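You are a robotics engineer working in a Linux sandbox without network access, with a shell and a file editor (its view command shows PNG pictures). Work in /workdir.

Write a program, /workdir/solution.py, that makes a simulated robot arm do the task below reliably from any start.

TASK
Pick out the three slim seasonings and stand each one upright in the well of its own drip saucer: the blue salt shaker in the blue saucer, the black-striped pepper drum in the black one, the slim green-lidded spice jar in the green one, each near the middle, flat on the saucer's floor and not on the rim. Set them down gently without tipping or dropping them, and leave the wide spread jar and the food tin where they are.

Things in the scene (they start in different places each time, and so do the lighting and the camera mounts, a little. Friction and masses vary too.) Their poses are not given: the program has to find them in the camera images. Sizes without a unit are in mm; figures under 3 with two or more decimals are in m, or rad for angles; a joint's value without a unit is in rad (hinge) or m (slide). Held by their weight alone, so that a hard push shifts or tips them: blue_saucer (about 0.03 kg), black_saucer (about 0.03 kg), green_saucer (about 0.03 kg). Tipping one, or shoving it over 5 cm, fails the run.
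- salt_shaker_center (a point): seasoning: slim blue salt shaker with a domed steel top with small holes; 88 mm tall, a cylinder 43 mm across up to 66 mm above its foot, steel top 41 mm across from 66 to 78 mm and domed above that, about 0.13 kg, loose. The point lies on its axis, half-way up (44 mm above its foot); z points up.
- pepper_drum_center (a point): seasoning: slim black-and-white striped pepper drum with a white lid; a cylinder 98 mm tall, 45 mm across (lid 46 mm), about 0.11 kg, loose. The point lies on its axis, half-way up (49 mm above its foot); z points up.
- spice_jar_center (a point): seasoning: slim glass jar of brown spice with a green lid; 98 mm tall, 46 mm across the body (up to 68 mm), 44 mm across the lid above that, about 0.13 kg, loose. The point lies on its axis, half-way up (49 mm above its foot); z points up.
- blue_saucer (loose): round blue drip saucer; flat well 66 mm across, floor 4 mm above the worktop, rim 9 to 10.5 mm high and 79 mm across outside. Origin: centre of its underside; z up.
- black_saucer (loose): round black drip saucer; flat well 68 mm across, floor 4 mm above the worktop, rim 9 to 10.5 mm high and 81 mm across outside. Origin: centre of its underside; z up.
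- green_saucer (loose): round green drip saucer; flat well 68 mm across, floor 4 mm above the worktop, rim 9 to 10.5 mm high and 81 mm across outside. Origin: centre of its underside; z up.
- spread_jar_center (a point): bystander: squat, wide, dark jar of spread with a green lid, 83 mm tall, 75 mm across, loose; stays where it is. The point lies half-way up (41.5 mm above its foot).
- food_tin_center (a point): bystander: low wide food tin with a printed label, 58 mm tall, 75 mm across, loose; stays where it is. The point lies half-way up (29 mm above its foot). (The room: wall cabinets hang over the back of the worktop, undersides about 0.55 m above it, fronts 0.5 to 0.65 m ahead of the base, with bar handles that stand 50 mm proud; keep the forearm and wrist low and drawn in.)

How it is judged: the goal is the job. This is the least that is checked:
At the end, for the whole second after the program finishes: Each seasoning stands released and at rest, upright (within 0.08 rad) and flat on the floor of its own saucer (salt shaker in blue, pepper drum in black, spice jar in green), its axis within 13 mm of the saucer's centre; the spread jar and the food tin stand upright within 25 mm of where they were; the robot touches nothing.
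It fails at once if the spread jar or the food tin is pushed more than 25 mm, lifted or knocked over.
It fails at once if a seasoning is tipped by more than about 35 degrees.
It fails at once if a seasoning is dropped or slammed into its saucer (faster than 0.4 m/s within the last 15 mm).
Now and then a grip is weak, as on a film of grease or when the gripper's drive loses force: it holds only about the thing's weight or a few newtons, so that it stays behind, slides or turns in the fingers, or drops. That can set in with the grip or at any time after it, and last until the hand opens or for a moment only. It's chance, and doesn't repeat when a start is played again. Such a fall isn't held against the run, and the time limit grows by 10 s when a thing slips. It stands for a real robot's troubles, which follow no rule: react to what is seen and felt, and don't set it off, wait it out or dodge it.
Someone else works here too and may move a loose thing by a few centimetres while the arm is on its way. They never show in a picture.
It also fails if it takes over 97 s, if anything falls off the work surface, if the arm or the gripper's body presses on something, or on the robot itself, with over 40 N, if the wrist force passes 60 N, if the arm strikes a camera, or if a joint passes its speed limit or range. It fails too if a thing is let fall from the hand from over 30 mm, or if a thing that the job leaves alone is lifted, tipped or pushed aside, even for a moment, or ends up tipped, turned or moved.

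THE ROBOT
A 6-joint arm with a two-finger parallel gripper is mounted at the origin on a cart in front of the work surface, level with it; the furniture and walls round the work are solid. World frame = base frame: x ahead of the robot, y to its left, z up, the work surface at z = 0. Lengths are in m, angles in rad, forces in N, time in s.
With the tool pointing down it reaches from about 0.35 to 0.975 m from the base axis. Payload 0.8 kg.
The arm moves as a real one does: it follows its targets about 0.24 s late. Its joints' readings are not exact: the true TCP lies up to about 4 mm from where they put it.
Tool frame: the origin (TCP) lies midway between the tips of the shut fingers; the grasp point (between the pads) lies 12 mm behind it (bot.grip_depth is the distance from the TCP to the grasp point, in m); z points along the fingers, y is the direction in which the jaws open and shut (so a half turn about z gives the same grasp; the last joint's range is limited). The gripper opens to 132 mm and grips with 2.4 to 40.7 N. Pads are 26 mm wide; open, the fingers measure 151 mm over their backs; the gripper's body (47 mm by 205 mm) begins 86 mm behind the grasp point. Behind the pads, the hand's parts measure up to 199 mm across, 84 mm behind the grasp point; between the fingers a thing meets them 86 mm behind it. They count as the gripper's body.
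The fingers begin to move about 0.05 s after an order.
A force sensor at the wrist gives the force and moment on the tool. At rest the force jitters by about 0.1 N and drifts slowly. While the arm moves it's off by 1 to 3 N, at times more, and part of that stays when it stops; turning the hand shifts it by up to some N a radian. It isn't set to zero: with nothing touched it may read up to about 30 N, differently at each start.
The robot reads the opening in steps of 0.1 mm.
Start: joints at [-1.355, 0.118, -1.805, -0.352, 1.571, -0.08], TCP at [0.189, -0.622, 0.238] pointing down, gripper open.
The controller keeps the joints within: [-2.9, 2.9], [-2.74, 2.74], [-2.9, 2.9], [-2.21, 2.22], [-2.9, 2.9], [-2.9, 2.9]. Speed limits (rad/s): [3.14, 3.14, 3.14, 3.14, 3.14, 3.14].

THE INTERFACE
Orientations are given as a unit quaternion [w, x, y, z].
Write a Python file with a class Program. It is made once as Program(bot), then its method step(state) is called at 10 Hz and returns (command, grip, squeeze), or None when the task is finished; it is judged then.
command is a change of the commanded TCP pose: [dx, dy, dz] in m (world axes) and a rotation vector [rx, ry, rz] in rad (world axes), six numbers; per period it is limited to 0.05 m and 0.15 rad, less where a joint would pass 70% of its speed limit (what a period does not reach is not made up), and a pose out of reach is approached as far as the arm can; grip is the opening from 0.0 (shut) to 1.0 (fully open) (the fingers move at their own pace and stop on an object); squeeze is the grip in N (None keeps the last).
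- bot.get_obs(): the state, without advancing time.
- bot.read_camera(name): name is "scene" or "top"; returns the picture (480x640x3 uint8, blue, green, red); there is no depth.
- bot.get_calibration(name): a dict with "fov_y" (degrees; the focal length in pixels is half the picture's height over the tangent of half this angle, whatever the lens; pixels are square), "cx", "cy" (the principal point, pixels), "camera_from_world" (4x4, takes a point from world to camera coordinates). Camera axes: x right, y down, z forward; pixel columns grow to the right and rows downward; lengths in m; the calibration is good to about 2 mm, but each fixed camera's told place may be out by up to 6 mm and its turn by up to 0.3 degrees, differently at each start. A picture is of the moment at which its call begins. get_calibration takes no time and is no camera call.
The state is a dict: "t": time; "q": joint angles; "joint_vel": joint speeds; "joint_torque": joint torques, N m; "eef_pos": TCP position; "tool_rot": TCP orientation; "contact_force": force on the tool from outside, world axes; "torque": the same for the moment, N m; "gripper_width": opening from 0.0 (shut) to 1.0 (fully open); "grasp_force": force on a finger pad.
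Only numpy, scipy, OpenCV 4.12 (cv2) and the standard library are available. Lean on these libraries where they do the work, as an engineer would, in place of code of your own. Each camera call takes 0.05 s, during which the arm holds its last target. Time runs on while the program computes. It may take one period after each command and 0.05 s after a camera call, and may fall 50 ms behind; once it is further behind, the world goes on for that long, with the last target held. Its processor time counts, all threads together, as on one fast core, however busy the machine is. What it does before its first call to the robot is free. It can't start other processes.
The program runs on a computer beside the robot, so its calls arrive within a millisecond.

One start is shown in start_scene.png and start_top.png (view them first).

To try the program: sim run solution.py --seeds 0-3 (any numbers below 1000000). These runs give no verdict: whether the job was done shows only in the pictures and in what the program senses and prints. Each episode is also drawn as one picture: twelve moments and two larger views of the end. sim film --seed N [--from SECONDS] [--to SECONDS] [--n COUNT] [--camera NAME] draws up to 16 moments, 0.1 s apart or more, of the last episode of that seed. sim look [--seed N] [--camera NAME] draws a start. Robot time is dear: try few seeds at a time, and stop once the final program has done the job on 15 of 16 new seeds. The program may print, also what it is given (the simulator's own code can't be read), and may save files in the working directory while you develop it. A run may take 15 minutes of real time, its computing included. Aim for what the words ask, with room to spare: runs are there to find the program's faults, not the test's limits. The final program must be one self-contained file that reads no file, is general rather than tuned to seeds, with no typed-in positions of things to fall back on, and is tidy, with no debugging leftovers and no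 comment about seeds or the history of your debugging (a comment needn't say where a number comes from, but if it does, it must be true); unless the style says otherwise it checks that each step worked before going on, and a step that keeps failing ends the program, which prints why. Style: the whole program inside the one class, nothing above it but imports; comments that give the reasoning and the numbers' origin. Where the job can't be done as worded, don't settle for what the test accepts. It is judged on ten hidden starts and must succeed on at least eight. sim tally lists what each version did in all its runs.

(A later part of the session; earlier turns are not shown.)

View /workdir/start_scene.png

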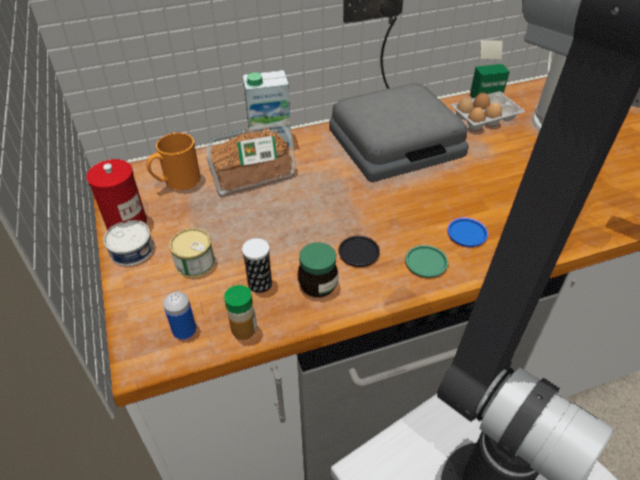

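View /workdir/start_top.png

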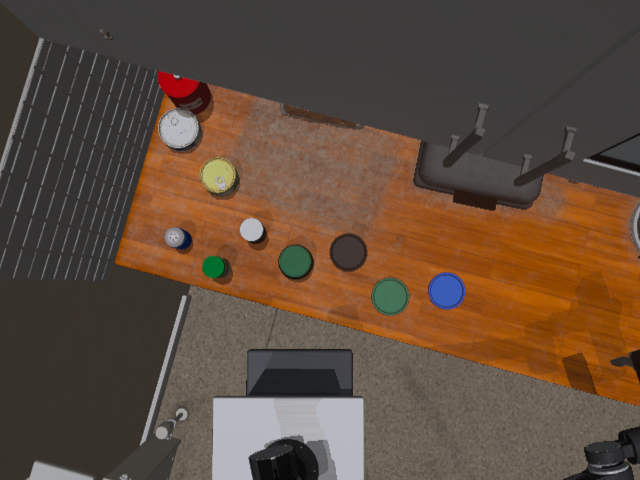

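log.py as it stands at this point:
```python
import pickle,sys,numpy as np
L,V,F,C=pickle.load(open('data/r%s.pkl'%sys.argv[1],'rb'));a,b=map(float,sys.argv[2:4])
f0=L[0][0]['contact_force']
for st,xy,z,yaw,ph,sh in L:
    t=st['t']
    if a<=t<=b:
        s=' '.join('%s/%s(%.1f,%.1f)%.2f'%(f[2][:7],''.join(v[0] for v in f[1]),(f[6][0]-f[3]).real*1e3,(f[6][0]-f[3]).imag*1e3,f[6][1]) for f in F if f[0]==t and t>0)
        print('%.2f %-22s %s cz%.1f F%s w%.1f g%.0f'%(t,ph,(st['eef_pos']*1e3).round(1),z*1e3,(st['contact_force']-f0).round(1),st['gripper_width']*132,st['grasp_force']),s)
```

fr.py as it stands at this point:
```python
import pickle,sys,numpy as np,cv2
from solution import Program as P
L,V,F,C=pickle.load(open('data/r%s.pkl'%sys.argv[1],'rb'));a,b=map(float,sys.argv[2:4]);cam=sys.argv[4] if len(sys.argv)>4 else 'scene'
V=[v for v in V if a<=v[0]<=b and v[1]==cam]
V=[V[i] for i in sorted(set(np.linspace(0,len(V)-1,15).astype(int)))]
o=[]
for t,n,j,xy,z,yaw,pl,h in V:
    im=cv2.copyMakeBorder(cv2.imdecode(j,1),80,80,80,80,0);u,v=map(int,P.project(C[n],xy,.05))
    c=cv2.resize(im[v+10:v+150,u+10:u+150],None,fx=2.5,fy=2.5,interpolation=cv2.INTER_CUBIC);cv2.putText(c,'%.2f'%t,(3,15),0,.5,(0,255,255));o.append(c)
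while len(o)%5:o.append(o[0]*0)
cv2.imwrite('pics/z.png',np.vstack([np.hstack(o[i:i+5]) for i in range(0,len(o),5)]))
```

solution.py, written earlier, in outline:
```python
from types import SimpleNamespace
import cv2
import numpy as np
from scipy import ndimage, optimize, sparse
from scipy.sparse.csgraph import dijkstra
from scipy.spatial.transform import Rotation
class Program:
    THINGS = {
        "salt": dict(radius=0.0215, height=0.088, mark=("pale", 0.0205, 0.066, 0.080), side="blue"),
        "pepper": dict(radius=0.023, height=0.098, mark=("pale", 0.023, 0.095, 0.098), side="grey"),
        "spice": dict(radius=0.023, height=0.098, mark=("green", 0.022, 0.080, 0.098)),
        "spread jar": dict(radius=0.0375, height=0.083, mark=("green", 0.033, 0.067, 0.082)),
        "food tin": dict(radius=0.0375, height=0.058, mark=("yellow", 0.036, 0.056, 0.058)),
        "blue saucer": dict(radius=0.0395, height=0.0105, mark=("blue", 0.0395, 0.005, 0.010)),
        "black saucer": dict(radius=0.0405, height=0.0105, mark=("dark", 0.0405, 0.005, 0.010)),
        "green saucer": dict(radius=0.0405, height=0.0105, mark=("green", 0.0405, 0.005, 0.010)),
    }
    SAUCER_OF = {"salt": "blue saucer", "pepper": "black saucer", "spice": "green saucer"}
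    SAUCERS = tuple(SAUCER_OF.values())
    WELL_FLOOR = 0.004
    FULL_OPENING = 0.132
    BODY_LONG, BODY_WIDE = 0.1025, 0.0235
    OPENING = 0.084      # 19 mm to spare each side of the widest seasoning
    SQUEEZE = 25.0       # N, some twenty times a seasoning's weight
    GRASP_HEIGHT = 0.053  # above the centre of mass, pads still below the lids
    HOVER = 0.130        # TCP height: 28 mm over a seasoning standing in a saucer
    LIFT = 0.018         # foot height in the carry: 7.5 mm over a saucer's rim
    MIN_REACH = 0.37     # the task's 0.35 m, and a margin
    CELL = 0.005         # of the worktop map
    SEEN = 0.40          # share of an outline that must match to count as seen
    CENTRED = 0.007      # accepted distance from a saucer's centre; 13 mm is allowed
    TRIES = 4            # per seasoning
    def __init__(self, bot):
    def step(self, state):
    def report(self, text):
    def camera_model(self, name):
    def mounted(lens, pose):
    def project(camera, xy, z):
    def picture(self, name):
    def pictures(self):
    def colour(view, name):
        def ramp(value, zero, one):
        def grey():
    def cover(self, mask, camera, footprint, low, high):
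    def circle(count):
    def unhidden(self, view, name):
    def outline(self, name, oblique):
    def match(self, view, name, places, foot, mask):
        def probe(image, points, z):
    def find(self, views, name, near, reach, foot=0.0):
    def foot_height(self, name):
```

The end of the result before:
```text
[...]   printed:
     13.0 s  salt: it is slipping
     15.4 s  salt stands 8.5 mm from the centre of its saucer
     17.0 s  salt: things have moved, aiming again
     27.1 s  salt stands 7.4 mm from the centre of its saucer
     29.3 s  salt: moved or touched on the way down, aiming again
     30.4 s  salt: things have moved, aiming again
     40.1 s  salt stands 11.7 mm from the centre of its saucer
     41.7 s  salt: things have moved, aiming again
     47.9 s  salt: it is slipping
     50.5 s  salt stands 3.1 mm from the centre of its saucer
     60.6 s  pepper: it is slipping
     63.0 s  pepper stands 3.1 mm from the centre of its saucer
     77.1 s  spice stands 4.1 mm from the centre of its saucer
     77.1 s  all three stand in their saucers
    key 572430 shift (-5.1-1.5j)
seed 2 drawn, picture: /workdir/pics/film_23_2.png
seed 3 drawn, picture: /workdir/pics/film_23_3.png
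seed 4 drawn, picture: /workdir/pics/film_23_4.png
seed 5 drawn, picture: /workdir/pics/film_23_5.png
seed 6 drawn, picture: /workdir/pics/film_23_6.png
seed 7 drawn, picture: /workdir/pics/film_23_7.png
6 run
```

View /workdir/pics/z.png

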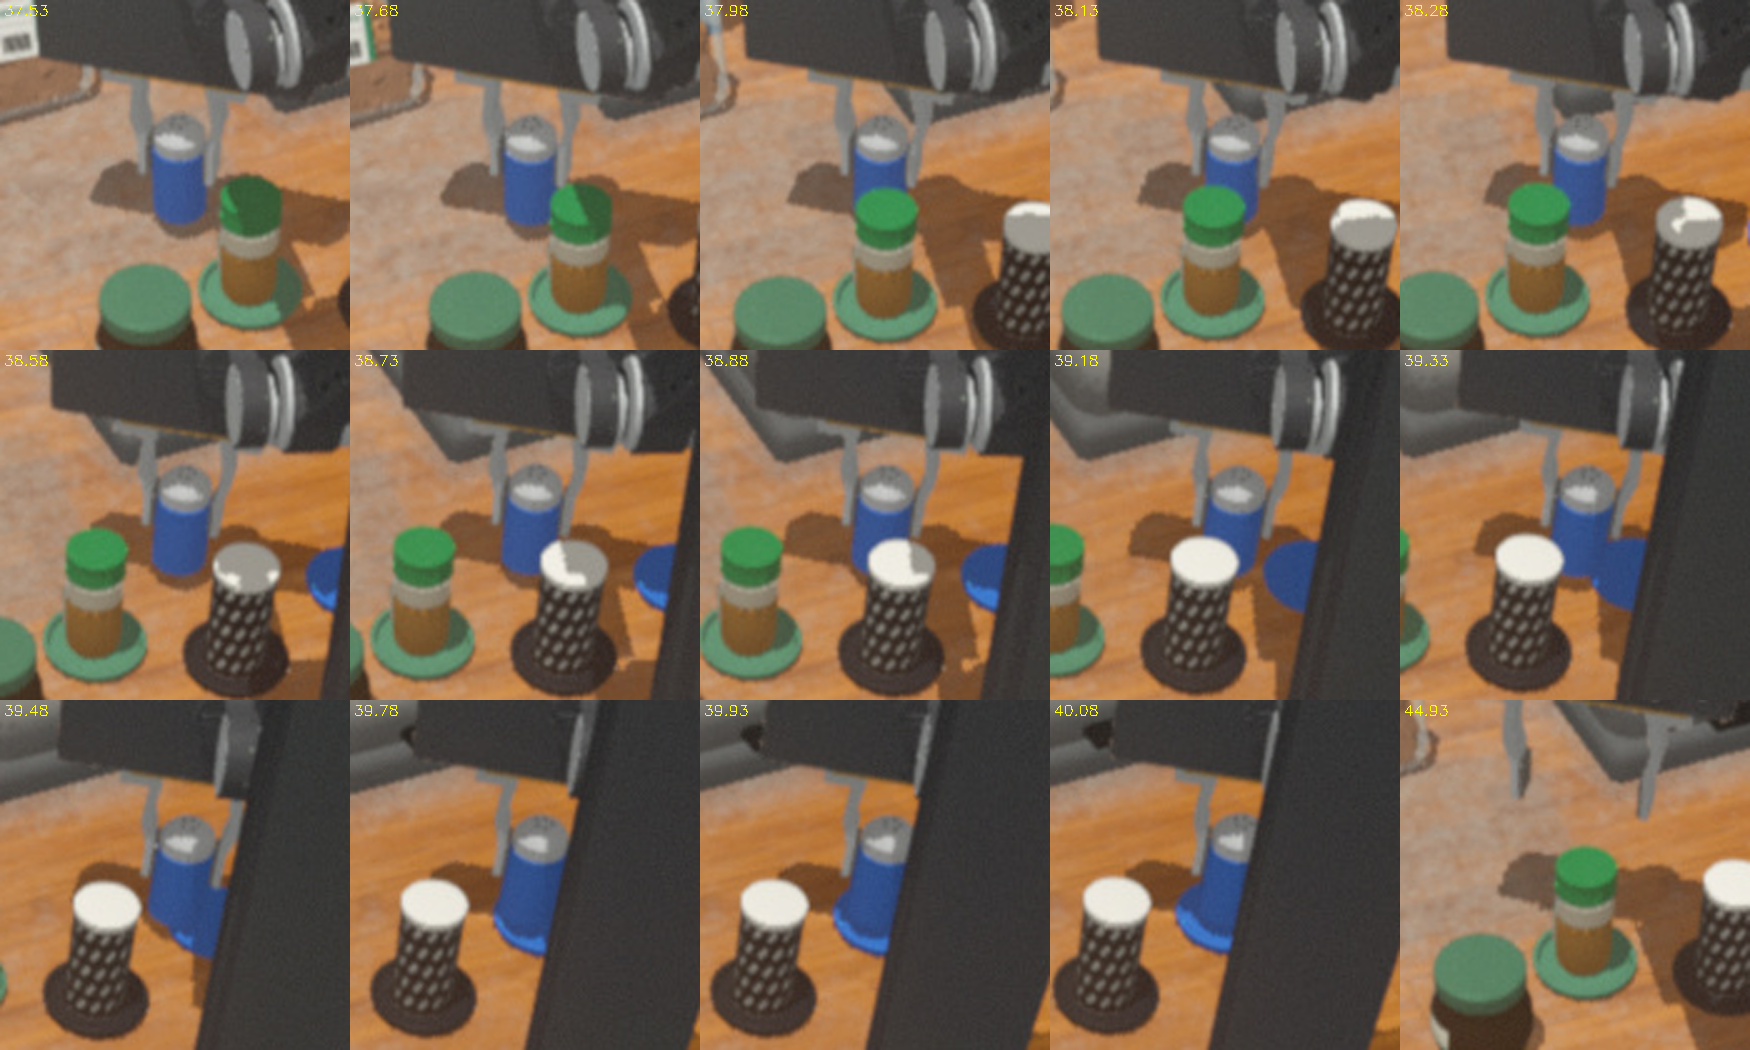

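```bash
cd /workdir; python3 log.py 348081 16.5 20.3|cut -c1-220; echo; python3 log.py 572430 4 17.2 | grep '/[st]' | cut -c1-260; echo;  python3 log.py 618191 19 31.6 | grep '/[st]*(' | cut -c1-260; python3 fr.py 572430 9 32
```

View /workdir/pics/z.png

View /workdir/pics/film_23_7.png

```text
16.57 pick/wait              [414.  159.1  43. ] cz41.5 F[-0.1  0.4 -0.5] w84.0 g0 salt/s(-0.0,-0.0)0.84
16.72 pick/wait              [413.9 159.   42.4] cz41.5 F[-0.2  0.2 -0.6] w79.5 g0 
16.82 pick/wait              [413.9 159.1  42.2] cz41.5 F[-0.4  0.2 -0.6] w61.8 g0 
16.92 pick/wait              [413.8 159.2  42.1] cz41.5 F[ 1.1  1.2 -1.6] w42.4 g25 
17.02 deliver/move           [413.8 159.2  42.1] cz44.4 F[-0.4  0.5 -0.3] w42.3 g25 salt/s(-0.2,0.1)0.80
17.17 deliver/move           [413.8 159.2  42.1] cz50.8 F[-0.5  0.4 -0.2] w42.3 g25 
17.27 deliver/move           [413.8 159.2  42.1] cz57.2 F[ 0.2  0.5 -0.6] w42.3 g25 
17.37 deliver/move           [411.1 158.4  42.3] cz60.1 F[-0.1 -0.  -2.3] w42.3 g25 
17.47 deliver/settle/wait    [409.4 157.7  45.6] cz60.1 F[-0.1  0.1 -2.6] w42.3 g25 
17.57 deliver/settle/wait    [409.  157.6  50.2] cz60.1 F[-0.4  0.5 -2.1] w42.3 g25 
17.67 deliver/settle/wait    [409.4 157.7  53.8] cz60.1 F[-0.1 -0.1 -2.2] w42.3 g25 
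17.77 deliver/settle/wait    [411.7 158.2  57.4] cz60.1 F[ 0.3  0.4 -1.8] w42.3 g25 
17.87 deliver/carry          [412.4 158.5  58.8] cz60.1 F[-0.4  0.5 -2.1] w42.3 g25 salt/s(0.0,0.0)0.79
18.02 deliver/carry          [413.  158.8  59.8] cz60.1 F[-0.2  0.1 -2.1] w42.4 g19 salt/s(0.1,0.0)0.79
18.17 deliver/carry          [414.4 159.4  61. ] cz60.1 F[-0.1 -0.1 -1.4] w42.0 g9 
18.32 deliver/set_down/settle/wait [416.3 155.6  61.3] cz60.1 F[ 0.2  0.8 -0.7] w42.0 g9 
18.42 deliver/set_down/settle/wait [417.3 152.9  61.4] cz60.1 F[-0.6  0.5 -1.5] w42.0 g9 
18.52 deliver/set_down/settle/wait [417.9 152.   61.8] cz60.1 F[ 0.1 -0.1 -1.3] w41.5 g25 
18.62 deliver/set_down/settle/wait [416.8 155.2  61.8] cz60.1 F[-0.   0.6 -1.6] w41.4 g25 
18.72 deliver/set_down/settle/wait [416.3 156.4  61.8] cz60.1 F[-0.2  0.2 -1.6] w41.4 g25 
18.82 deliver/set_down/settle/wait [415.8 158.   61.8] cz60.1 F[-0.1  0.3 -1.7] w41.4 g25 
18.92 deliver/set_down/settle/wait [415.5 158.7  61.8] cz60.1 F[-0.2  0.1 -1.2] w41.4 g25 
19.02 deliver/set_down/settle/wait [415.7 159.   61.8] cz60.1 F[-0.5  0.  -0.3] w41.4 g25 
19.12 deliver/set_down/settle/wait [415.9 159.3  61.8] cz60.1 F[-0.6 -0.  -0.1] w41.4 g25 
19.22 deliver/set_down/settle/wait [416.1 159.4  61.8] cz60.1 F[-0.7 -0.1  0.6] w41.4 g25 
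19.32 deliver/set_down/settle/wait [416.2 159.4  61.8] cz60.1 F[-0.7 -0.3  1.2] w41.4 g25 
19.42 deliver/set_down/settle/wait [416.2 159.5  61.8] cz60.1 F[-0.7 -0.4  1.6] w41.4 g25 
19.52 deliver/set_down/rest_force/wait [416.2 159.5  61.8] cz60.1 F[-1.  -0.4  2.1] w41.4 g25 
19.62 deliver/set_down/rest_force/wait [416.3 159.5  61.7] cz60.1 F[-1.  -0.4  2.2] w41.4 g25 
19.72 deliver/set_down       [416.3 159.5  61.7] cz59.1 F[-0.9 -0.5  2.6] w41.4 g25 
19.82 deliver/set_down       [416.3 159.6  61.7] cz58.1 F[-1.  -0.6  2.8] w41.4 g25 
19.92 deliver/set_down       [416.5 159.7  61.7] cz61.7 F[-1.5 -0.6  4. ] w41.4 g25 
20.02 let_go/wait            [417.  160.   61.7] cz61.7 F[-1.5 -0.3  5.5] w41.4 g25 
20.12 let_go/wait            [415.  161.9  60.3] cz61.7 F[ 0.4 -0.  -1. ] w45.9 g0 
20.22 let_go/wait            [413.  164.1  59.5] cz61.7 F[-0.4  0.6 -1.1] w63.7 g0 

4.04 pick/travel/settle/wait [429.   -6.3 130.5] cz130.0 F[-0.1  0.8 -0.8] w84.0 g0 
4.14 pick/move              [430.4  -5.6 130.4] cz126.2 F[-0.5  0.3 -0.4] w84.0 g0 salt/ts(-0.4,0.2)0.79 pepper/ts(-0.1,0.5)0.97 spread /ts(0.6,-0.2)0.78 black s/ts(-0.1,-0.0)0.94
4.34 pick/move              [431.5  -5.9 130.3] cz116.2 F[-0.5  0.3 -0.5] w84.0 g0 salt/s(-0.0,0.0)0.79
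4.49 pick/move              [432.6  -6.  129.2] cz102.0 F[-0.4  0.5 -0.6] w84.0 g0 salt/s(0.1,-0.0)0.79
4.64 pick/move              [436.4  -6.5 126.7] cz85.8 F[-0.6  0.5 -0.3] w84.0 g0 salt/s(0.1,-0.0)0.80
4.79 pick/move              [434.5  -6.1 113.4] cz69.5 F[-1.1  0.8 -0.2] w84.0 g0 salt/s(-0.1,0.0)0.80
4.94 pick/move              [433.8  -5.9  98.1] cz55.3 F[-0.8  0.4 -0.3] w84.0 g0 salt/s(0.1,-0.1)0.81
5.09 pick/move              [433.8  -6.   82.2] cz45.3 F[-0.6  0.8 -0.4] w84.0 g0 salt/s(0.0,0.0)0.81
5.24 pick/move              [433.9  -6.   67.3] cz41.5 F[-0.3  0.5 -0.5] w84.0 g0 salt/s(0.1,0.0)0.81
5.39 pick/settle/wait       [433.8  -6.   55. ] cz41.5 F[-0.1  0.2 -0.6] w84.0 g0 salt/s(-0.0,0.0)0.81
5.54 pick/settle/wait       [432.8  -5.8  46.8] cz41.5 F[-0.4  0.6 -0.6] w84.0 g0 
5.64 pick/settle/wait       [432.4  -5.8  44.3] cz41.5 F[-0.3  0.3 -0.7] w84.0 g0 
5.74 pick/wait              [432.3  -5.7  43.2] cz41.5 F[-0.4  0.4 -0.3] w84.0 g0 salt/s(-0.0,-0.0)0.81
6.19 deliver/move           [431.9  -6.1  42.2] cz44.4 F[-0.4  0.3 -0.1] w42.4 g25 salt/s(-0.3,0.1)0.63
6.64 deliver/settle/wait    [427.5  -5.4  45.8] cz60.2 F[ 0.3  0.4 -1.3] w42.4 g25 
6.74 deliver/settle/wait    [426.7  -5.3  50.2] cz60.2 F[-0.8  0.  -1.8] w42.4 g25 
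6.84 deliver/settle/wait    [427.7  -5.1  54.1] cz60.2 F[-0.3  0.2 -1.8] w42.4 g25 
6.94 deliver/carry          [429.9  -5.3  57.7] cz60.2 F[-0.4  0.1 -1.3] w42.4 g25 salt/s(-0.0,0.0)0.64
7.09 deliver/carry          [430.6  -5.3  59.2] cz60.2 F[-0.6  0.4 -1.8] w42.4 g25 salt/s(-0.2,0.0)0.64
7.24 deliver/carry          [432.9  -5.6  61.1] cz60.2 F[-0.5  0.6 -1.4] w42.4 g25 salt/s(-0.3,-0.0)0.66
7.39 deliver/carry          [437.1  -8.   62.8] cz60.2 F[-0.4  0.7 -2. ] w42.4 g25 salt/s(0.0,0.1)0.69
7.54 deliver/carry          [442.7 -14.9  62.6] cz60.2 F[-1.   0.6 -1.2] w42.4 g25 blue sa/t(-0.1,0.1)0.98
7.69 deliver/carry          [452.3 -24.1  62.8] cz60.2 F[-0.3  1.5 -1.9] w42.4 g25 salt/s(0.1,0.3)0.75
7.84 deliver/carry          [465.1 -34.4  63. ] cz60.2 F[-0.   0.2 -2. ] w42.4 g25 salt/s(0.2,-0.1)0.75
7.99 deliver/carry          [479.7 -44.1  63.1] cz60.2 F[-0.6  0.1 -0.4] w42.4 g25 salt/s(-0.1,-0.4)0.75
8.14 deliver/carry          [494.7 -53.6  63.4] cz60.2 F[-0.7  1.  -1.3] w42.4 g25 blue sa/t(0.0,-0.0)0.98
8.29 deliver/carry          [509.2 -64.6  63.8] cz60.2 F[ 0.  -0.1 -1.8] w42.4 g25 salt/s(-0.2,-0.3)0.73
8.44 deliver/carry          [521.9 -77.4  63.8] cz60.2 F[-0.3  1.1 -1.6] w42.4 g24 salt/s(-0.4,-0.2)0.70
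8.59 deliver/carry          [532.4 -92.   63.4] cz60.2 F[ 0.1  1.1 -1. ] w42.5 g21 salt/s(-0.4,0.2)0.69
8.74 deliver/carry          [ 537.9 -110.3   61.9] cz60.2 F[ 0.1  0.3 -2.1] w42.5 g21 blue sa/t(-0.0,-0.0)0.98
8.89 deliver/carry          [ 539.3 -129.    61. ] cz60.2 F[ 0.4  0.3 -2. ] w42.5 g21 salt/s(-0.3,0.2)0.67
9.04 deliver/carry          [ 536.2 -147.2   60.6] cz60.2 F[ 0.2  0.4 -1.6] w42.5 g21 salt/s(-0.7,0.1)0.68
9.19 deliver/carry          [ 531.2 -164.4   60.7] cz60.2 F[ 0.4  0.7 -2. ] w42.5 g21 salt/s(-0.6,0.2)0.68
9.34 deliver/carry          [ 522.8 -180.6   61. ] cz60.2 F[ 0.5  0.1 -1.8] w42.5 g21 blue sa/t(0.0,0.0)0.98
9.49 deliver/carry          [ 509.2 -194.1   60.2] cz60.2 F[-0.3  0.2 -1.6] w42.5 g21 salt/s(-0.6,-0.0)0.68
9.64 deliver/carry          [ 496.7 -206.3   60.7] cz60.2 F[-0.1  0.8 -1.4] w42.5 g21 salt/s(-0.4,-0.1)0.69
9.79 deliver/carry          [ 484.1 -218.1   60.7] cz60.2 F[-0.   0.8 -1.9] w42.5 g21 salt/s(-1.0,0.2)0.72
9.94 deliver/carry          [ 471.6 -230.6   60.8] cz60.2 F[ 0.1 -0.  -1.4] w42.5 g21 blue sa/t(-0.5,0.4)0.57 blue sa/t(-0.5,0.4)0.57
10.09 deliver/carry          [ 459.4 -243.8   60.8] cz60.2 F[-0.1  0.4 -2. ] w42.5 g21 salt/s(-0.9,0.4)0.73
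10.24 deliver/carry          [ 448.1 -257.4   60.7] cz60.2 F[-0.1  0.8 -1.8] w42.5 g21 salt/s(-1.0,0.6)0.72
10.39 deliver/carry          [ 436.8 -271.7   60.7] cz60.2 F[-0.6 -0.1 -1.2] w42.5 g21 salt/s(-0.7,0.6)0.72
10.54 deliver/carry          [ 424.9 -285.7   60.6] cz60.2 F[-0.3 -0.  -0.8] w42.5 g21 blue sa/t(-0.3,-5.3)0.10 blue sa/t(-0.3,-5.3)0.10
10.69 deliver/carry          [ 412.8 -299.1   60.6] cz60.2 F[-0.9  0.8 -1.3] w42.5 g21 salt/s(-0.8,0.8)0.65
10.84 deliver/carry          [ 401.5 -311.5   60.6] cz60.2 F[-0.6  0.6 -1. ] w42.5 g21 salt/s(-0.8,0.7)0.67
10.99 deliver/carry          [ 393.1 -321.4   60.6] cz60.2 F[ 0.3  0.2 -1.7] w42.5 g21 salt/s(6.3,8.8)0.40
11.14 deliver/set_down/settle/wait [ 391.3 -324.    60.6] cz60.2 F[-0.   0.6 -2.3] w42.5 g21 
11.24 deliver/set_down/settle/wait [ 388.8 -326.5   60.6] cz60.2 F[-0.8 -0.1 -1.4] w42.5 g21 
11.34 deliver/set_down/settle/wait [ 390.7 -324.3   60.6] cz60.2 F[ 0.1  0.4 -1.4] w42.5 g21 
11.44 deliver/set_down/rest_force/wait [ 393.2 -321.7   60.6] cz60.2 F[-0.2  0.  -1.8] w42.5 g21 
11.54 deliver/set_down/rest_force/wait [ 393.8 -320.9   60.6] cz60.2 F[-0.2  0.3 -1.7] w42.5 g21 
11.64 deliver/set_down       [ 393.8 -320.8   60.6] cz59.2 F[-0.1  0.4 -1.5] w42.5 g21 
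11.74 deliver/set_down       [ 393.8 -320.8   60.6] cz58.2 F[-0.2  0.1 -1.7] w42.5 g21 
11.84 deliver/set_down       [ 393.8 -320.9   60.7] cz57.2 F[-0.1  0.2 -1.8] w42.5 g21 
11.94 deliver/set_down       [ 394.2 -321.4   61.1] cz56.2 F[-0.   0.3 -1.7] w42.5 g21 
12.04 deliver/set_down       [ 394.5 -321.8   61.4] cz55.2 F[-0.2  0.5 -1.8] w42.5 g21 
12.14 deliver/set_down       [ 394.7 -322.    60.4] cz54.2 F[-0.2  0.5 -1.6] w42.5 g21 
12.24 deliver/set_down       [ 394.3 -321.7   58.6] cz53.2 F[ 0.   0.5 -1.5] w42.5 g21 
12.34 deliver/set_down       [ 393.9 -321.3   56.7] cz52.2 F[-0.2  0.5 -1.6] w42.5 g21 
12.44 deliver/set_down       [ 393.8 -321.2   55.3] cz51.2 F[-0.4  0.3 -1.7] w42.5 g21 
12.54 deliver/set_down       [ 393.7 -321.1   54.1] cz50.2 F[-0.3  0.3 -1.7] w42.5 g21 
12.64 deliver/set_down       [ 393.7 -321.1   52.9] cz49.2 F[-0.1  0.6 -1.6] w42.5 g21 
12.74 deliver/set_down       [ 393.7 -321.1   51.9] cz48.2 F[ 0.   0.5 -1.5] w42.5 g21 
12.84 deliver/set_down       [ 394.  -321.5   51.4] cz47.2 F[-0.4  0.8 -0.3] w42.5 g21 
12.94 deliver/set_down       [ 394.6 -322.3   51.3] cz51.3 F[-0.7  0.7  0.9] w42.5 g21 
14.04 inspect/travel/move    [ 390.8 -319.1  118.2] cz130.0 F[-0.5 -0.1 -0.6] w84.0 g0 
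14.14 inspect/travel/move    [ 391.3 -319.2  123.5] cz130.0 F[-0.4  0.4 -0.3] w84.0 g0 
14.24 inspect/travel/move    [ 392.1 -319.8  126.6] cz130.0 F[-0.6  0.2 -0.3] w84.0 g0 
14.34 inspect/travel/move    [ 392.5 -319.5  128.2] cz130.0 F[-0.6 -0.4 -0.7] w84.0 g0 
14.44 inspect/travel/move    [ 397.3 -313.   129.6] cz130.0 F[-0.5  0.1 -1.2] w84.0 g0 
14.54 inspect/travel/move    [ 406.2 -302.3  132.8] cz130.0 F[-0.4 -0.2 -1. ] w84.0 g0 
14.64 inspect/travel/move    [ 418.4 -285.4  135.7] cz130.0 F[-0.4 -0.  -1.1] w84.0 g0 
14.74 inspect/travel/move    [ 431.3 -262.5  136.3] cz130.0 F[-0.9  0.1 -0.7] w84.0 g0 
14.84 inspect/travel/move    [ 445.1 -236.8  136.2] cz130.0 F[ 0.6  0.3 -0.6] w84.0 g0 
14.94 inspect/travel/move    [ 458.6 -209.8  136.3] cz130.0 F[-0.2 -0.1  1.2] w84.0 g0 
15.04 inspect/travel/move    [ 470.3 -182.6  135.8] cz130.0 F[-0.2 -0.1  0.3] w84.0 g0 
15.14 inspect/travel/settle/wait [ 479.6 -155.3  133. ] cz130.0 F[ 0.4  1.  -0.9] w84.0 g0 
15.24 inspect/travel/settle/wait [ 485.3 -142.7  132.8] cz130.0 F[-0.3  0.1 -0.3] w84.0 g0 
15.34 inspect/travel/settle/wait [ 490.7 -131.7  132.6] cz130.0 F[0.6 1.7 0.1] w84.0 g0 
15.44 pick/travel/move       [ 490.7 -132.8  131.5] cz130.0 F[-0.1  0.6 -0.8] w84.0 g0 salt/ts(-5.7,-8.2)0.95 salt/ts(0.0,-0.0)0.94 pepper/ts(0.1,-0.5)0.97 spice/ts(-0.0,0.0)0.97 spread /ts(-0.8,0.2)0.94 food ti/ts(0.0,-0.0)0.74 blue sa/ts(0.8,-0.8)0.95 black 
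15.72 pick/travel/move       [ 491.3 -134.   130.5] cz130.0 F[-0.2  0.3 -0.5] w84.0 g0 
15.82 pick/travel/move       [ 491.4 -133.8  130.4] cz130.0 F[-0.3  0.5 -0.6] w84.0 g0 
15.92 pick/travel/move       [ 491.6 -133.5  130.4] cz130.0 F[-0.1  0.7 -0.6] w84.0 g0 
16.02 pick/travel/move       [ 489.8 -140.   130.5] cz130.0 F[-1.   0.9 -0.2] w84.0 g0 
16.12 pick/travel/move       [ 485.4 -154.9  132.7] cz130.0 F[0.2 1.4 0. ] w84.0 g0 
16.22 pick/travel/move       [ 476.2 -175.6  133.7] cz130.0 F[-0.2  0.5 -1.2] w84.0 g0 
16.32 pick/travel/move       [ 463.9 -200.2  133.5] cz130.0 F[-0.6  0.6 -1.2] w84.0 g0 
16.42 pick/travel/move       [ 450.3 -227.9  133.8] cz130.0 F[ 0.1  0.4 -0.4] w84.0 g0 
16.52 pick/travel/move       [ 435.2 -255.5  133.8] cz130.0 F[0.4 0.3 0.4] w84.0 g0 
16.62 pick/travel/move       [ 418.8 -281.9  133.4] cz130.0 F[ 0.6  0.2 -1. ] w84.0 g0 
16.72 pick/travel/settle/wait [ 401.4 -305.2  130.4] cz130.0 F[-0.   0.5 -0.7] w84.0 g0 
16.82 pick/travel/settle/wait [ 394.5 -318.2  130.4] cz130.0 F[ 0.5  0.5 -0.2] w84.0 g0 
16.92 pick/travel/settle/wait [ 387.3 -328.8  130.5] cz130.0 F[-1.8 -0.7 -0.4] w84.0 g0 
17.02 pick/travel/move       [ 388.2 -329.4  130.4] cz130.0 F[-0.1  0.3 -0.3] w84.0 g0 salt/ts(5.6,7.9)0.45 salt/ts(5.0,8.7)0.45 blue sa/ts(-0.5,2.3)0.40 blue sa/ts(-0.5,2.3)0.40 green s/ts(0.2,-0.1)0.92

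19.04 pick/move              [428.  138.4  67.2] cz41.5 F[-0.7  1.  -0.3] w84.0 g0 spice/s(-0.0,-0.0)0.94
19.19 pick/settle/wait       [427.8 138.3  54.9] cz41.5 F[-0.9  0.4 -0.2] w84.0 g0 spice/s(-0.0,0.0)0.94
19.54 pick/wait              [426.5 138.2  43.2] cz41.5 F[-0.4  0.3 -0.2] w84.0 g0 spice/s(-2.5,1.0)0.86
19.99 deliver/move           [426.2 138.1  42.2] cz44.4 F[-0.5  0.2  0.1] w45.5 g25 spice/s(-3.4,1.8)0.77
20.84 deliver/carry          [424.5 138.   58.9] cz60.2 F[-0.6  0.3 -1.5] w45.5 g25 spice/s(0.0,0.1)0.78
20.99 deliver/carry          [425.3 138.2  59.8] cz60.2 F[-0.7  0.5 -1.6] w45.5 g25 spice/s(0.2,-0.2)0.79
21.14 deliver/carry          [427.7 138.6  61.9] cz60.2 F[-0.9  0.4 -1.7] w45.5 g25 spice/s(-0.1,0.0)0.84
21.29 deliver/carry          [432.2 139.4  63.2] cz60.2 F[-0.5  1.1 -2. ] w45.5 g25 spice/s(-0.3,0.1)0.83
21.44 deliver/carry          [439.8 132.9  63.2] cz60.2 F[-0.   0.8 -1.1] w45.5 g25 green s/t(0.3,-0.1)0.94
21.59 deliver/carry          [449.7 125.4  63.2] cz60.2 F[-0.6  0.1 -1.2] w45.5 g25 spice/s(0.6,1.1)0.80
21.74 deliver/carry          [461.6 113.9  63.1] cz60.2 F[-0.9  0.5 -0.8] w45.5 g25 spice/s(0.9,1.2)0.84
21.89 deliver/carry          [474.5 100.4  63.2] cz60.2 F[-0.5  0.4 -0.8] w45.5 g25 spice/s(1.2,1.5)0.84
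22.04 deliver/carry          [487.4  88.3  63.4] cz60.2 F[-0.3  0.3 -1.5] w45.5 g25 green s/t(-0.0,-0.0)0.93
22.19 deliver/carry          [500.3  76.   62.5] cz60.2 F[-0.7  0.5 -1.2] w45.5 g25 spice/s(1.5,2.3)0.82
22.34 deliver/carry          [513.3  61.9  61.7] cz60.2 F[-1.5  0.2 -1.4] w45.5 g25 spice/s(1.8,2.4)0.84
22.49 deliver/carry          [525.6  46.6  61.3] cz60.2 F[-0.2  0.8 -1.8] w45.5 g25 spice/s(2.4,1.9)0.88
22.64 deliver/carry          [535.2  31.8  60.8] cz60.2 F[-0.3  1.2 -2. ] w45.5 g25 green s/t(-0.0,-0.0)0.93
22.79 deliver/carry          [541.1  15.6  60.7] cz60.2 F[ 0.1  0.6 -1.4] w45.5 g25 spice/s(2.5,1.7)0.90
22.94 deliver/carry          [543.5  -2.5  60.6] cz60.2 F[-0.6  0.7 -2. ] w45.5 g25 spice/s(3.2,0.9)0.91
23.09 deliver/carry          [544.3 -20.8  60.5] cz60.2 F[-0.5  0.1 -1.7] w45.5 g25 spice/s(3.1,1.1)0.91
23.24 deliver/carry          [544.5 -38.7  60.6] cz60.2 F[ 0.   0.2 -1.7] w45.5 g25 green s/t(-0.0,0.0)0.94
23.39 deliver/carry          [544.7 -56.4  60.6] cz60.2 F[-0.7  0.8 -1.5] w45.5 g25 spice/s(3.5,0.6)0.91
23.54 deliver/carry          [544.7 -74.2  60.6] cz60.2 F[-0.4  0.  -1.1] w45.5 g25 spice/s(3.6,0.6)0.91
23.69 deliver/carry          [544.8 -92.1  60.6] cz60.2 F[-0.6  0.1 -1.4] w45.5 g25 spice/s(3.7,0.6)0.91
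23.84 deliver/carry          [ 544.7 -110.1   60.6] cz60.2 F[-0.7  1.  -1.5] w45.5 g25 green s/t(0.0,-0.0)0.93
23.99 deliver/carry          [ 544.5 -128.1   60.6] cz60.2 F[ 0.   0.7 -1.9] w45.5 g25 spice/s(3.8,0.7)0.91
24.14 deliver/carry          [ 542.9 -145.8   60.6] cz60.2 F[ 0.3 -0.1 -1.4] w45.5 g25 spice/s(3.7,0.7)0.91
24.29 deliver/carry          [ 538.2 -163.4   60.6] cz60.2 F[ 0.1  0.3 -1.6] w45.5 g25 spice/s(3.6,1.0)0.90
24.44 deliver/carry          [ 532.7 -180.8   60.7] cz60.2 F[-0.2  0.6 -2.1] w45.5 g25 green s/t(-0.0,0.0)0.93
24.59 deliver/carry          [ 522.1 -195.6   60.7] cz60.2 F[ 0.4  0.4 -1.3] w45.5 g25 spice/s(4.1,0.5)0.83
24.74 deliver/carry          [ 508.8 -208.9   60.4] cz60.2 F[-0.8  0.4 -1.7] w45.5 g25 spice/s(4.4,1.1)0.81
24.89 deliver/carry          [ 495.8 -221.5   60.7] cz60.2 F[ 0.2  0.5 -1.7] w45.5 g25 spice/s(4.4,1.0)0.81
25.04 deliver/carry          [ 483.2 -233.6   60.8] cz60.2 F[-0.5  0.4 -1.6] w45.5 g25 green s/t(-0.3,0.1)0.59 green s/t(-0.3,0.1)0.59
25.19 deliver/carry          [ 470.6 -246.    60.8] cz60.2 F[ 0.3  0.9 -1.1] w45.5 g25 spice/s(3.8,1.0)0.91
25.34 deliver/carry          [ 458.  -258.6   60.8] cz60.2 F[-0.   0.2 -1.4] w45.5 g25 spice/s(4.0,0.9)0.92
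25.49 deliver/carry          [ 445.2 -271.3   60.7] cz60.2 F[-0.1  0.1 -1.5] w45.5 g25 spice/s(4.1,1.2)0.91
25.64 deliver/carry          [ 432.5 -284.2   60.7] cz60.2 F[-0.5  0.4 -2.1] w45.5 g25 green s/t(-1.1,-3.9)0.12 green s/t(-1.1,-3.9)0.12
25.79 deliver/carry          [ 420.  -297.2   60.7] cz60.2 F[-0.   0.8 -1.3] w45.5 g25 spice/s(3.9,1.5)0.92
25.94 deliver/carry          [ 408.9 -309.9   60.7] cz60.2 F[-0.3  0.5 -1.5] w45.5 g25 spice/s(4.2,1.6)0.92
26.09 deliver/carry          [ 400.9 -320.3   60.7] cz60.2 F[-0.3 -0.1 -1.6] w45.5 g25 spice/s(4.1,1.7)0.92
26.24 deliver/carry          [ 396.8 -325.5   60.6] cz60.2 F[ 0.2  0.4 -1.7] w45.5 g25 green s/t(1.9,0.7)0.20 green s/t(1.9,0.7)0.20
26.39 deliver/carry          [ 394.4 -328.7   59.5] cz60.2 F[-0.6  0.8 -2.3] w45.5 g25 spice/s(3.8,1.2)0.92
26.54 deliver/carry/settle/wait [ 393.  -336.4   60.4] cz60.2 F[-0.5  0.1 -1.3] w45.5 g25 spice/s(4.2,1.9)0.92
26.69 deliver/set_down/settle/wait [ 394.2 -338.8   60.7] cz60.2 F[-0.1  0.7 -1.5] w45.5 g25 green s/ts(0.7,-0.3)0.63 green s/ts(0.7,-0.3)0.63 spice/s(4.0,1.8)0.93
31.49 pick/travel/move       [ 496.1 -150.4  131.7] cz130.0 F[-0.5  0.4 -0.7] w84.0 g0 spice/ts(5.0,0.3)0.91 salt/ts(-0.1,0.1)0.89 pepper/ts(-0.9,0.3)0.95 spice/ts(0.0,-0.0)0.91 spread /ts(0.4,-0.4)0.87 food ti/ts(-0.0,-0.1)0.71 blue sa/ts(0.5,-0.2)0.92 black
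```

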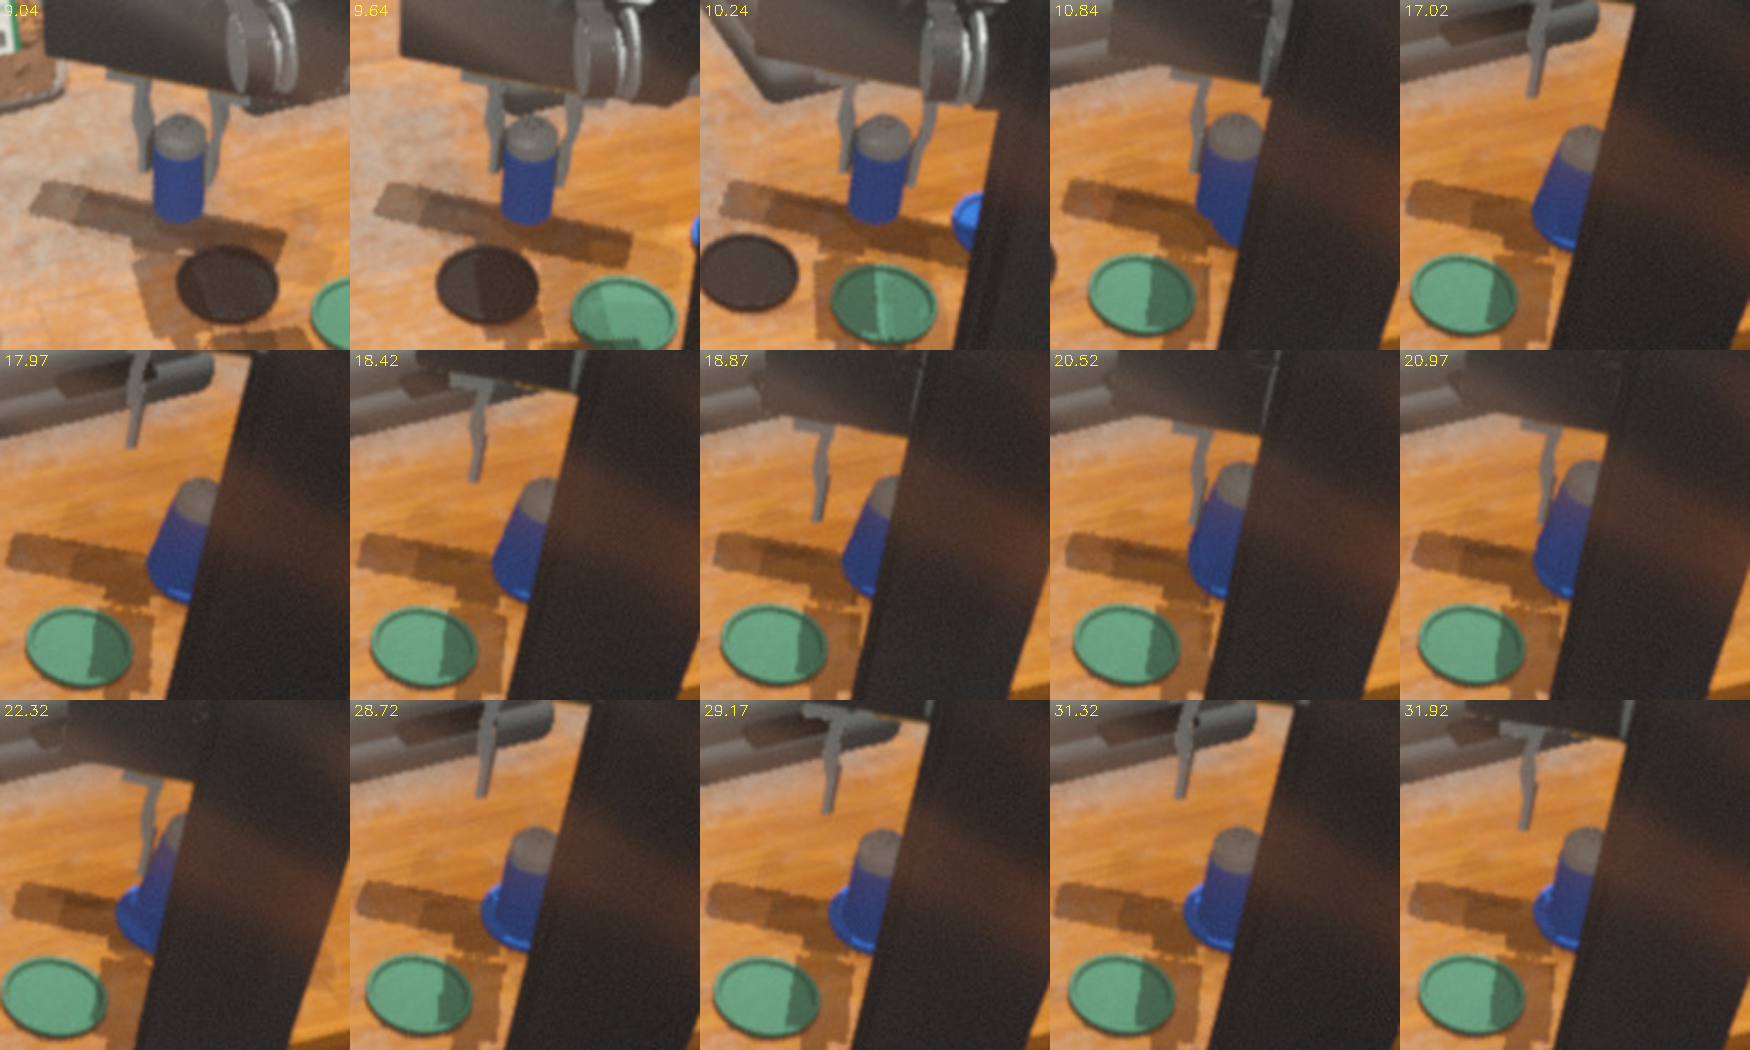

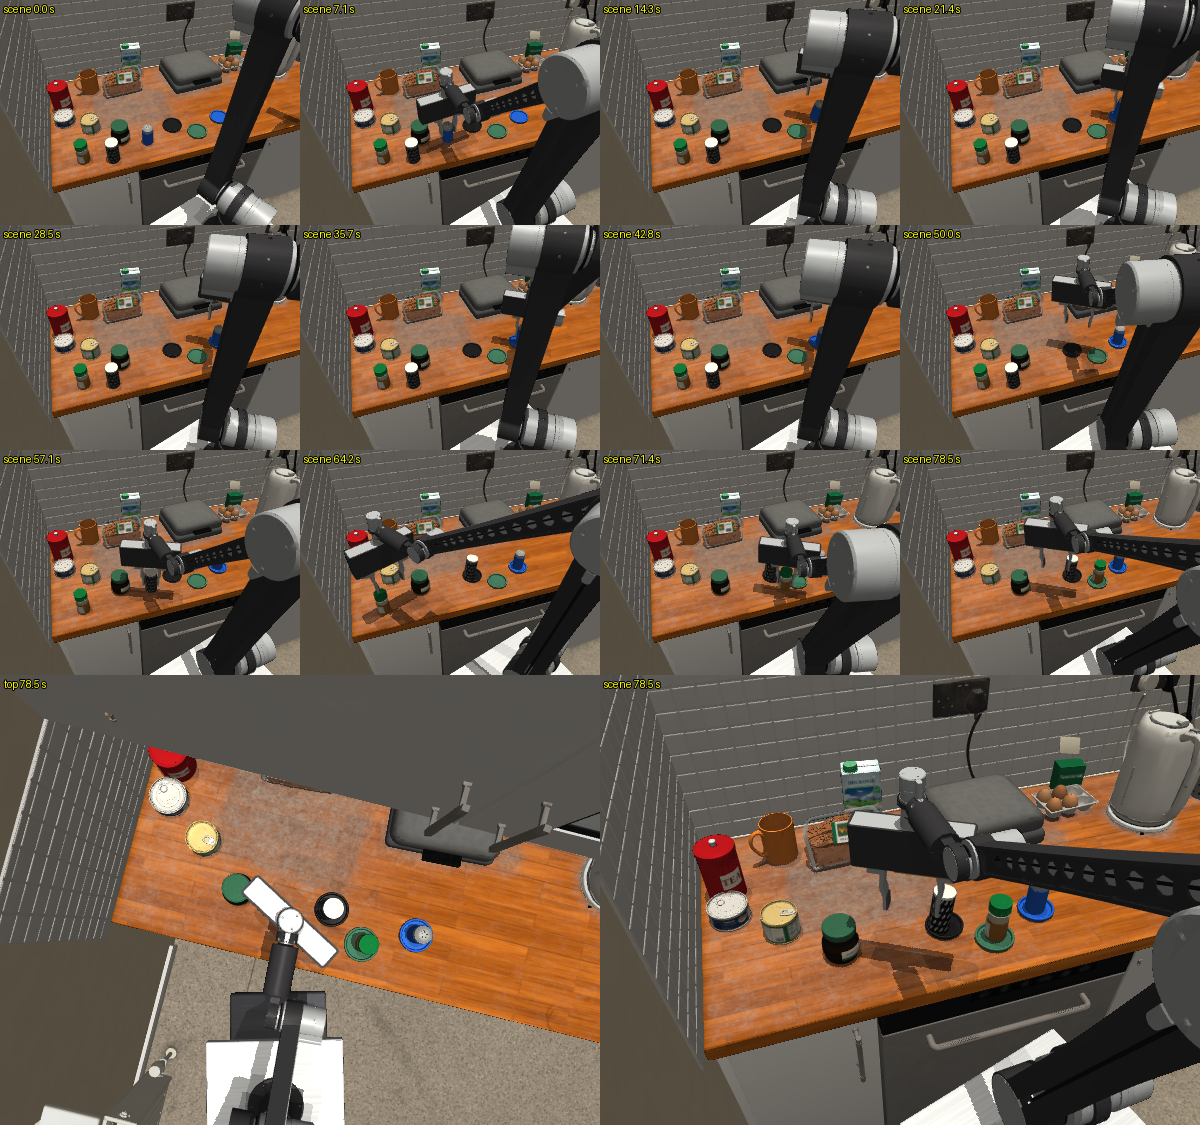

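```bash
cd /workdir; python3 log.py 572430 52 61 | grep '/[st]*(' | cut -c1-200; python3 log.py 348081 25.5 29.3 | cut -c1-140; cat > kin.py <<'E'
import pickle,numpy as np,cv2
from solution import Program as P
log,shots,cal=pickle.load(open('data/probe.pkl','rb'))
q=np.array([s['q'] for s,_ in log]);p=np.array([s['eef_pos'] for s,_ in log])
l=(p[:,0]+1j*p[:,1])*np.exp(-1j*q[:,0]);print('side',l.imag.mean(),l.imag.std())
a,b,c=q[:,1],q[:,1]-q[:,2],q[:,1]-q[:,2]+q[:,3];print(c.mean())
o=np.ones(len(q));z=o*0
A=np.r_[np.c_[np.sin(a),np.sin(b),np.sin(c),-np.cos(c)*-1,z],np.c_[np.cos(a),np.cos(b),np.cos(c),-np.sin(c),o]]
x,res,*_=np.linalg.lstsq(A,np.r_[l.real,p[:,2]],rcond=None);print(x,np.sqrt(res/len(A)))
E
python3 kin.py
```

```text
52.35 pick/move              [416.3 136.6 131. ] cz126.2 F[-0.5 -0.1 -0.4] w84.0 g0 pepper/ts(0.0,-0.4)0.82 spice/ts(0.4,0.3)0.91 spread /ts(-0.4,-0.2)0.94
52.55 pick/move              [415.9 136.  130.7] cz116.2 F[-0.3  0.3 -0.5] w84.0 g0 pepper/s(-0.4,0.1)0.82
52.70 pick/move              [415.4 135.9 129.6] cz102.0 F[-0.4  0.3 -0.6] w84.0 g0 pepper/s(0.2,0.1)0.82
52.85 pick/move              [415.9 136.2 123.5] cz85.8 F[-0.5  0.3 -0.8] w84.0 g0 pepper/s(0.0,-0.1)0.82
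53.00 pick/move              [415.7 136.1 111.3] cz69.5 F[-0.2  0.4 -0.9] w84.0 g0 pepper/s(-0.2,0.0)0.82
53.15 pick/move              [415.6 136.1  96.5] cz55.3 F[-0.5  0.9 -0.9] w84.0 g0 pepper/s(-0.1,0.0)0.82
53.30 pick/move              [415.8 136.1  80.9] cz45.3 F[-0.7 -0.  -0.3] w84.0 g0 pepper/s(0.0,-0.0)0.83
53.45 pick/move              [415.8 136.1  65.9] cz41.5 F[-0.3  0.2 -0.9] w84.0 g0 pepper/s(0.0,-0.0)0.82
53.60 pick/settle/wait       [415.7 136.1  53.7] cz41.5 F[-0.4  0.  -0.5] w84.0 g0 pepper/s(-0.7,0.3)0.85
53.95 pick/wait              [415.9 136.1  43. ] cz41.5 F[-0.2  0.4 -0.2] w84.0 g0 pepper/s(-0.2,0.0)0.68 pepper/s(-0.2,0.0)0.68
54.40 deliver/move           [415.8 136.5  42.3] cz44.4 F[-0.3  0.2  0.1] w44.4 g25 pepper/s(-4.4,-10.7)0.61
55.25 deliver/carry          [414.1 135.9  58.9] cz60.3 F[-0.2  0.2 -1.7] w44.4 g25 pepper/s(-0.2,-0.5)0.62
55.40 deliver/carry          [414.9 136.   60. ] cz60.3 F[-0.3  0.3 -1.8] w44.4 g25 pepper/s(-0.1,-0.5)0.63
55.55 deliver/carry          [415.2 136.1  61.8] cz60.3 F[-0.3  0.8 -2.1] w44.4 g25 pepper/s(0.1,-0.3)0.62
55.70 deliver/carry          [416.7 133.   66.2] cz60.3 F[ 0.2  0.2 -1.6] w44.4 g25 pepper/s(0.0,-0.3)0.64
55.85 deliver/carry          [411.6 124.6  65.9] cz60.3 F[ 0.3 -0.2 -1.9] w44.4 g25 black s/t(0.4,0.4)0.95
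56.00 deliver/carry          [407.  112.   66.3] cz60.3 F[ 0.8  0.7 -1.2] w44.4 g25 pepper/s(-0.4,-1.5)0.62
56.15 deliver/carry          [401.1  95.5  64. ] cz60.3 F[ 0.1  1.3 -1.5] w44.4 g25 pepper/s(-0.3,-1.9)0.59
56.30 deliver/carry          [398.   77.5  62.2] cz60.3 F[-0.2  0.8 -1.6] w44.4 g25 pepper/s(-0.4,-2.0)0.59
56.45 deliver/carry          [396.9  58.6  61.5] cz60.3 F[-0.2 -0.1 -2.2] w44.4 g25 black s/t(-0.0,-0.0)0.95
56.60 deliver/carry          [397.1  40.8  61.3] cz60.3 F[ 0.1  0.2 -1.6] w44.4 g25 pepper/s(-0.6,-1.8)0.59
56.75 deliver/carry          [398.8  23.3  61.3] cz60.3 F[-0.7 -0.  -0.9] w44.4 g25 pepper/s(-0.9,-1.6)0.58
56.90 deliver/carry          [400.1   7.3  56.7] cz60.3 F[-0.5  0.7 -2.3] w44.4 g25 pepper/s(-0.6,-1.6)0.58
57.05 deliver/carry          [414.5  -6.7  60.2] cz60.3 F[-0.1 -0.1 -1.4] w44.4 g25 black s/t(-0.0,-0.0)0.95
57.20 deliver/carry          [424.5 -21.1  60.3] cz60.3 F[-0.3 -0.2 -1.2] w44.4 g25 pepper/s(-1.3,-1.1)0.60
57.35 deliver/carry          [431.5 -38.2  60.7] cz60.3 F[ 0.   0.3 -1.7] w44.4 g25 pepper/s(-1.6,-0.7)0.59
57.50 deliver/carry          [434.7 -55.7  60.6] cz60.3 F[-0.6  0.6 -1.5] w44.4 g25 pepper/s(-1.6,-0.6)0.62
57.65 deliver/carry          [437.3 -73.6  60.7] cz60.3 F[ 0.3  0.1 -1.8] w44.4 g25 black s/t(-0.2,0.4)0.50 black s/t(-0.2,0.4)0.50
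57.80 deliver/carry          [440.2 -91.1  60.8] cz60.3 F[-0.6  0.4 -1.7] w44.4 g25 pepper/s(-1.1,-1.4)0.64
57.95 deliver/carry          [ 442.6 -106.1   60.8] cz60.3 F[ 0.3  0.5 -1.4] w44.4 g25 pepper/s(-2.0,-1.0)0.59
58.10 deliver/carry          [ 443.7 -118.1   60.7] cz60.3 F[-0.1  0.7 -1.5] w44.4 g25 pepper/s(-5.9,5.5)0.58
25.57 deliver/move           [416.8 160.6  42.1] cz44.4 F[-0.5  0.4  0.1] w42.3 g25 salt/s(-0.3,0.2)0.79
25.72 deliver/move           [416.8 160.6  42.1] cz50.8 F[ 0.   0.3 -0.4] w42.7 g6 
25.82 deliver/move           [416.7 160.6  42.1] cz57.2 F[ 0.4  0.5 -0.3] w42.8 g5 
25.92 deliver/move           [414.1 160.5  42.4] cz60.1 F[-0.2  0.5 -1. ] w42.4 g5 
26.02 deliver/settle/wait    [413.2 160.3  46.5] cz60.1 F[ 0.1  1.  -1.4] w42.3 g5 
26.12 deliver/settle/wait    [411.7 159.8  50.3] cz60.1 F[-0.4  0.8 -1.5] w42.3 g5 
26.22 deliver/settle/wait    [413.  159.7  54.5] cz60.1 F[-0.1  0.5 -1.3] w42.3 g5 
26.32 deliver/settle/wait    [414.7 159.1  57.4] cz60.1 F[ 0.2  0.2 -1.1] w42.3 g5 
26.42 deliver/set_down/settle/wait [415.5 158.9  58.8] cz60.1 F[-0.1  0.3 -1.4] w42.2 g5 
26.57 deliver/set_down/rest_force/wait [416.3 159.2  59.9] cz60.1 F[-0.4  0.1 -1.1] w42.2 g5 
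26.67 deliver/set_down/rest_force/wait [416.5 159.7  60.2] cz60.1 F[-0.2  0.1 -1.1] w42.2 g5 
26.77 deliver/set_down       [416.6 160.   60.4] cz59.1 F[-0.2  0.1 -1.2] w42.2 g5 
26.87 deliver/set_down       [416.6 160.3  60.5] cz58.1 F[-0.2  0.1 -1.2] w42.2 g5 
26.97 deliver/set_down       [416.6 160.4  60.5] cz57.1 F[-0.3  0.1 -1.2] w42.2 g5 
27.07 deliver/set_down       [416.7 160.5  60.5] cz56.1 F[-0.3 -0.2 -1.3] w42.2 g5 
27.17 deliver/set_down       [417.6 161.   61.1] cz55.1 F[-0.4  0.1 -1. ] w42.2 g5 
27.27 deliver/set_down       [418.4 161.1  60.7] cz54.1 F[-0.6  0.1 -0.2] w42.2 g5 
27.37 deliver/set_down       [418.8 160.9  59.6] cz53.1 F[-0.2 -0.   0.1] w42.2 g5 
27.47 deliver/set_down       [418.9 160.9  58.4] cz52.1 F[-0.2  0.1 -0.4] w42.2 g5 
27.57 deliver/set_down       [419.2 160.8  57.3] cz51.1 F[-0.4 -0.  -0.5] w42.3 g5 
27.67 deliver/set_down       [419.6 160.7  56.3] cz50.1 F[-0.4 -0.2 -0.1] w42.3 g5 
27.77 deliver/set_down       [419.9 160.6  55.4] cz49.1 F[-0.3 -0.2 -0.1] w42.3 g5 
27.87 deliver/set_down       [419.1 160.8  53.8] cz48.1 F[ 0.1  0.3 -0.1] w42.3 g5 
27.97 deliver/set_down       [418.  161.2  52. ] cz47.1 F[ 0.4  0.2 -0.1] w42.3 g5 
28.07 deliver/set_down       [417.2 161.4  50.5] cz46.1 F[ 0.   0.3 -0.2] w42.3 g5 
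28.17 deliver/set_down       [416.8 161.5  49.2] cz45.1 F[ 0.1  0.4 -0.2] w42.3 g5 
28.27 deliver/set_down       [416.5 161.6  48. ] cz44.1 F[-0.2  0.3 -0. ] w42.3 g5 
28.37 deliver/set_down       [416.4 161.6  46.9] cz43.1 F[-0.2  0.5  0.1] w42.3 g5 
28.47 deliver/set_down       [416.4 161.6  45.9] cz42.1 F[-0.1  0.6 -0.2] w42.3 g5 
28.57 deliver/set_down       [416.4 161.6  44.9] cz41.1 F[-0.   0.6 -0.2] w42.3 g5 
28.67 deliver/set_down       [416.3 161.6  43.9] cz40.1 F[-0.1  0.4 -0.1] w42.3 g5 
28.77 deliver/set_down       [416.4 161.6  42.9] cz39.1 F[0.  0.6 0.1] w42.3 g5 
28.87 deliver/set_down       [416.5 161.6  41.9] cz38.1 F[-0.1  0.9 -0.1] w42.3 g5 
28.97 deliver/set_down       [416.4 161.6  41. ] cz41.0 F[ 0.   0.5 -0.3] w42.3 g5 
29.07 let_go/wait            [416.2 161.7  39.9] cz41.0 F[ 0.1  0.5 -0.1] w42.3 g5 
29.17 let_go/wait            [416.2 160.6  39.6] cz41.0 F[ 0.   0.4 -0.5] w46.7 g0 
29.27 let_go/wait            [416.4 159.9  39.6] cz41.0 F[-0.1  0.4 -0.3] w64.5 g0 
side 0.05181036303598499 0.001025606410497941
1.5732115580164834
[0.42545928 0.46416621 0.16211292 0.23132065 0.20723143] [4.23987822e-06]
```

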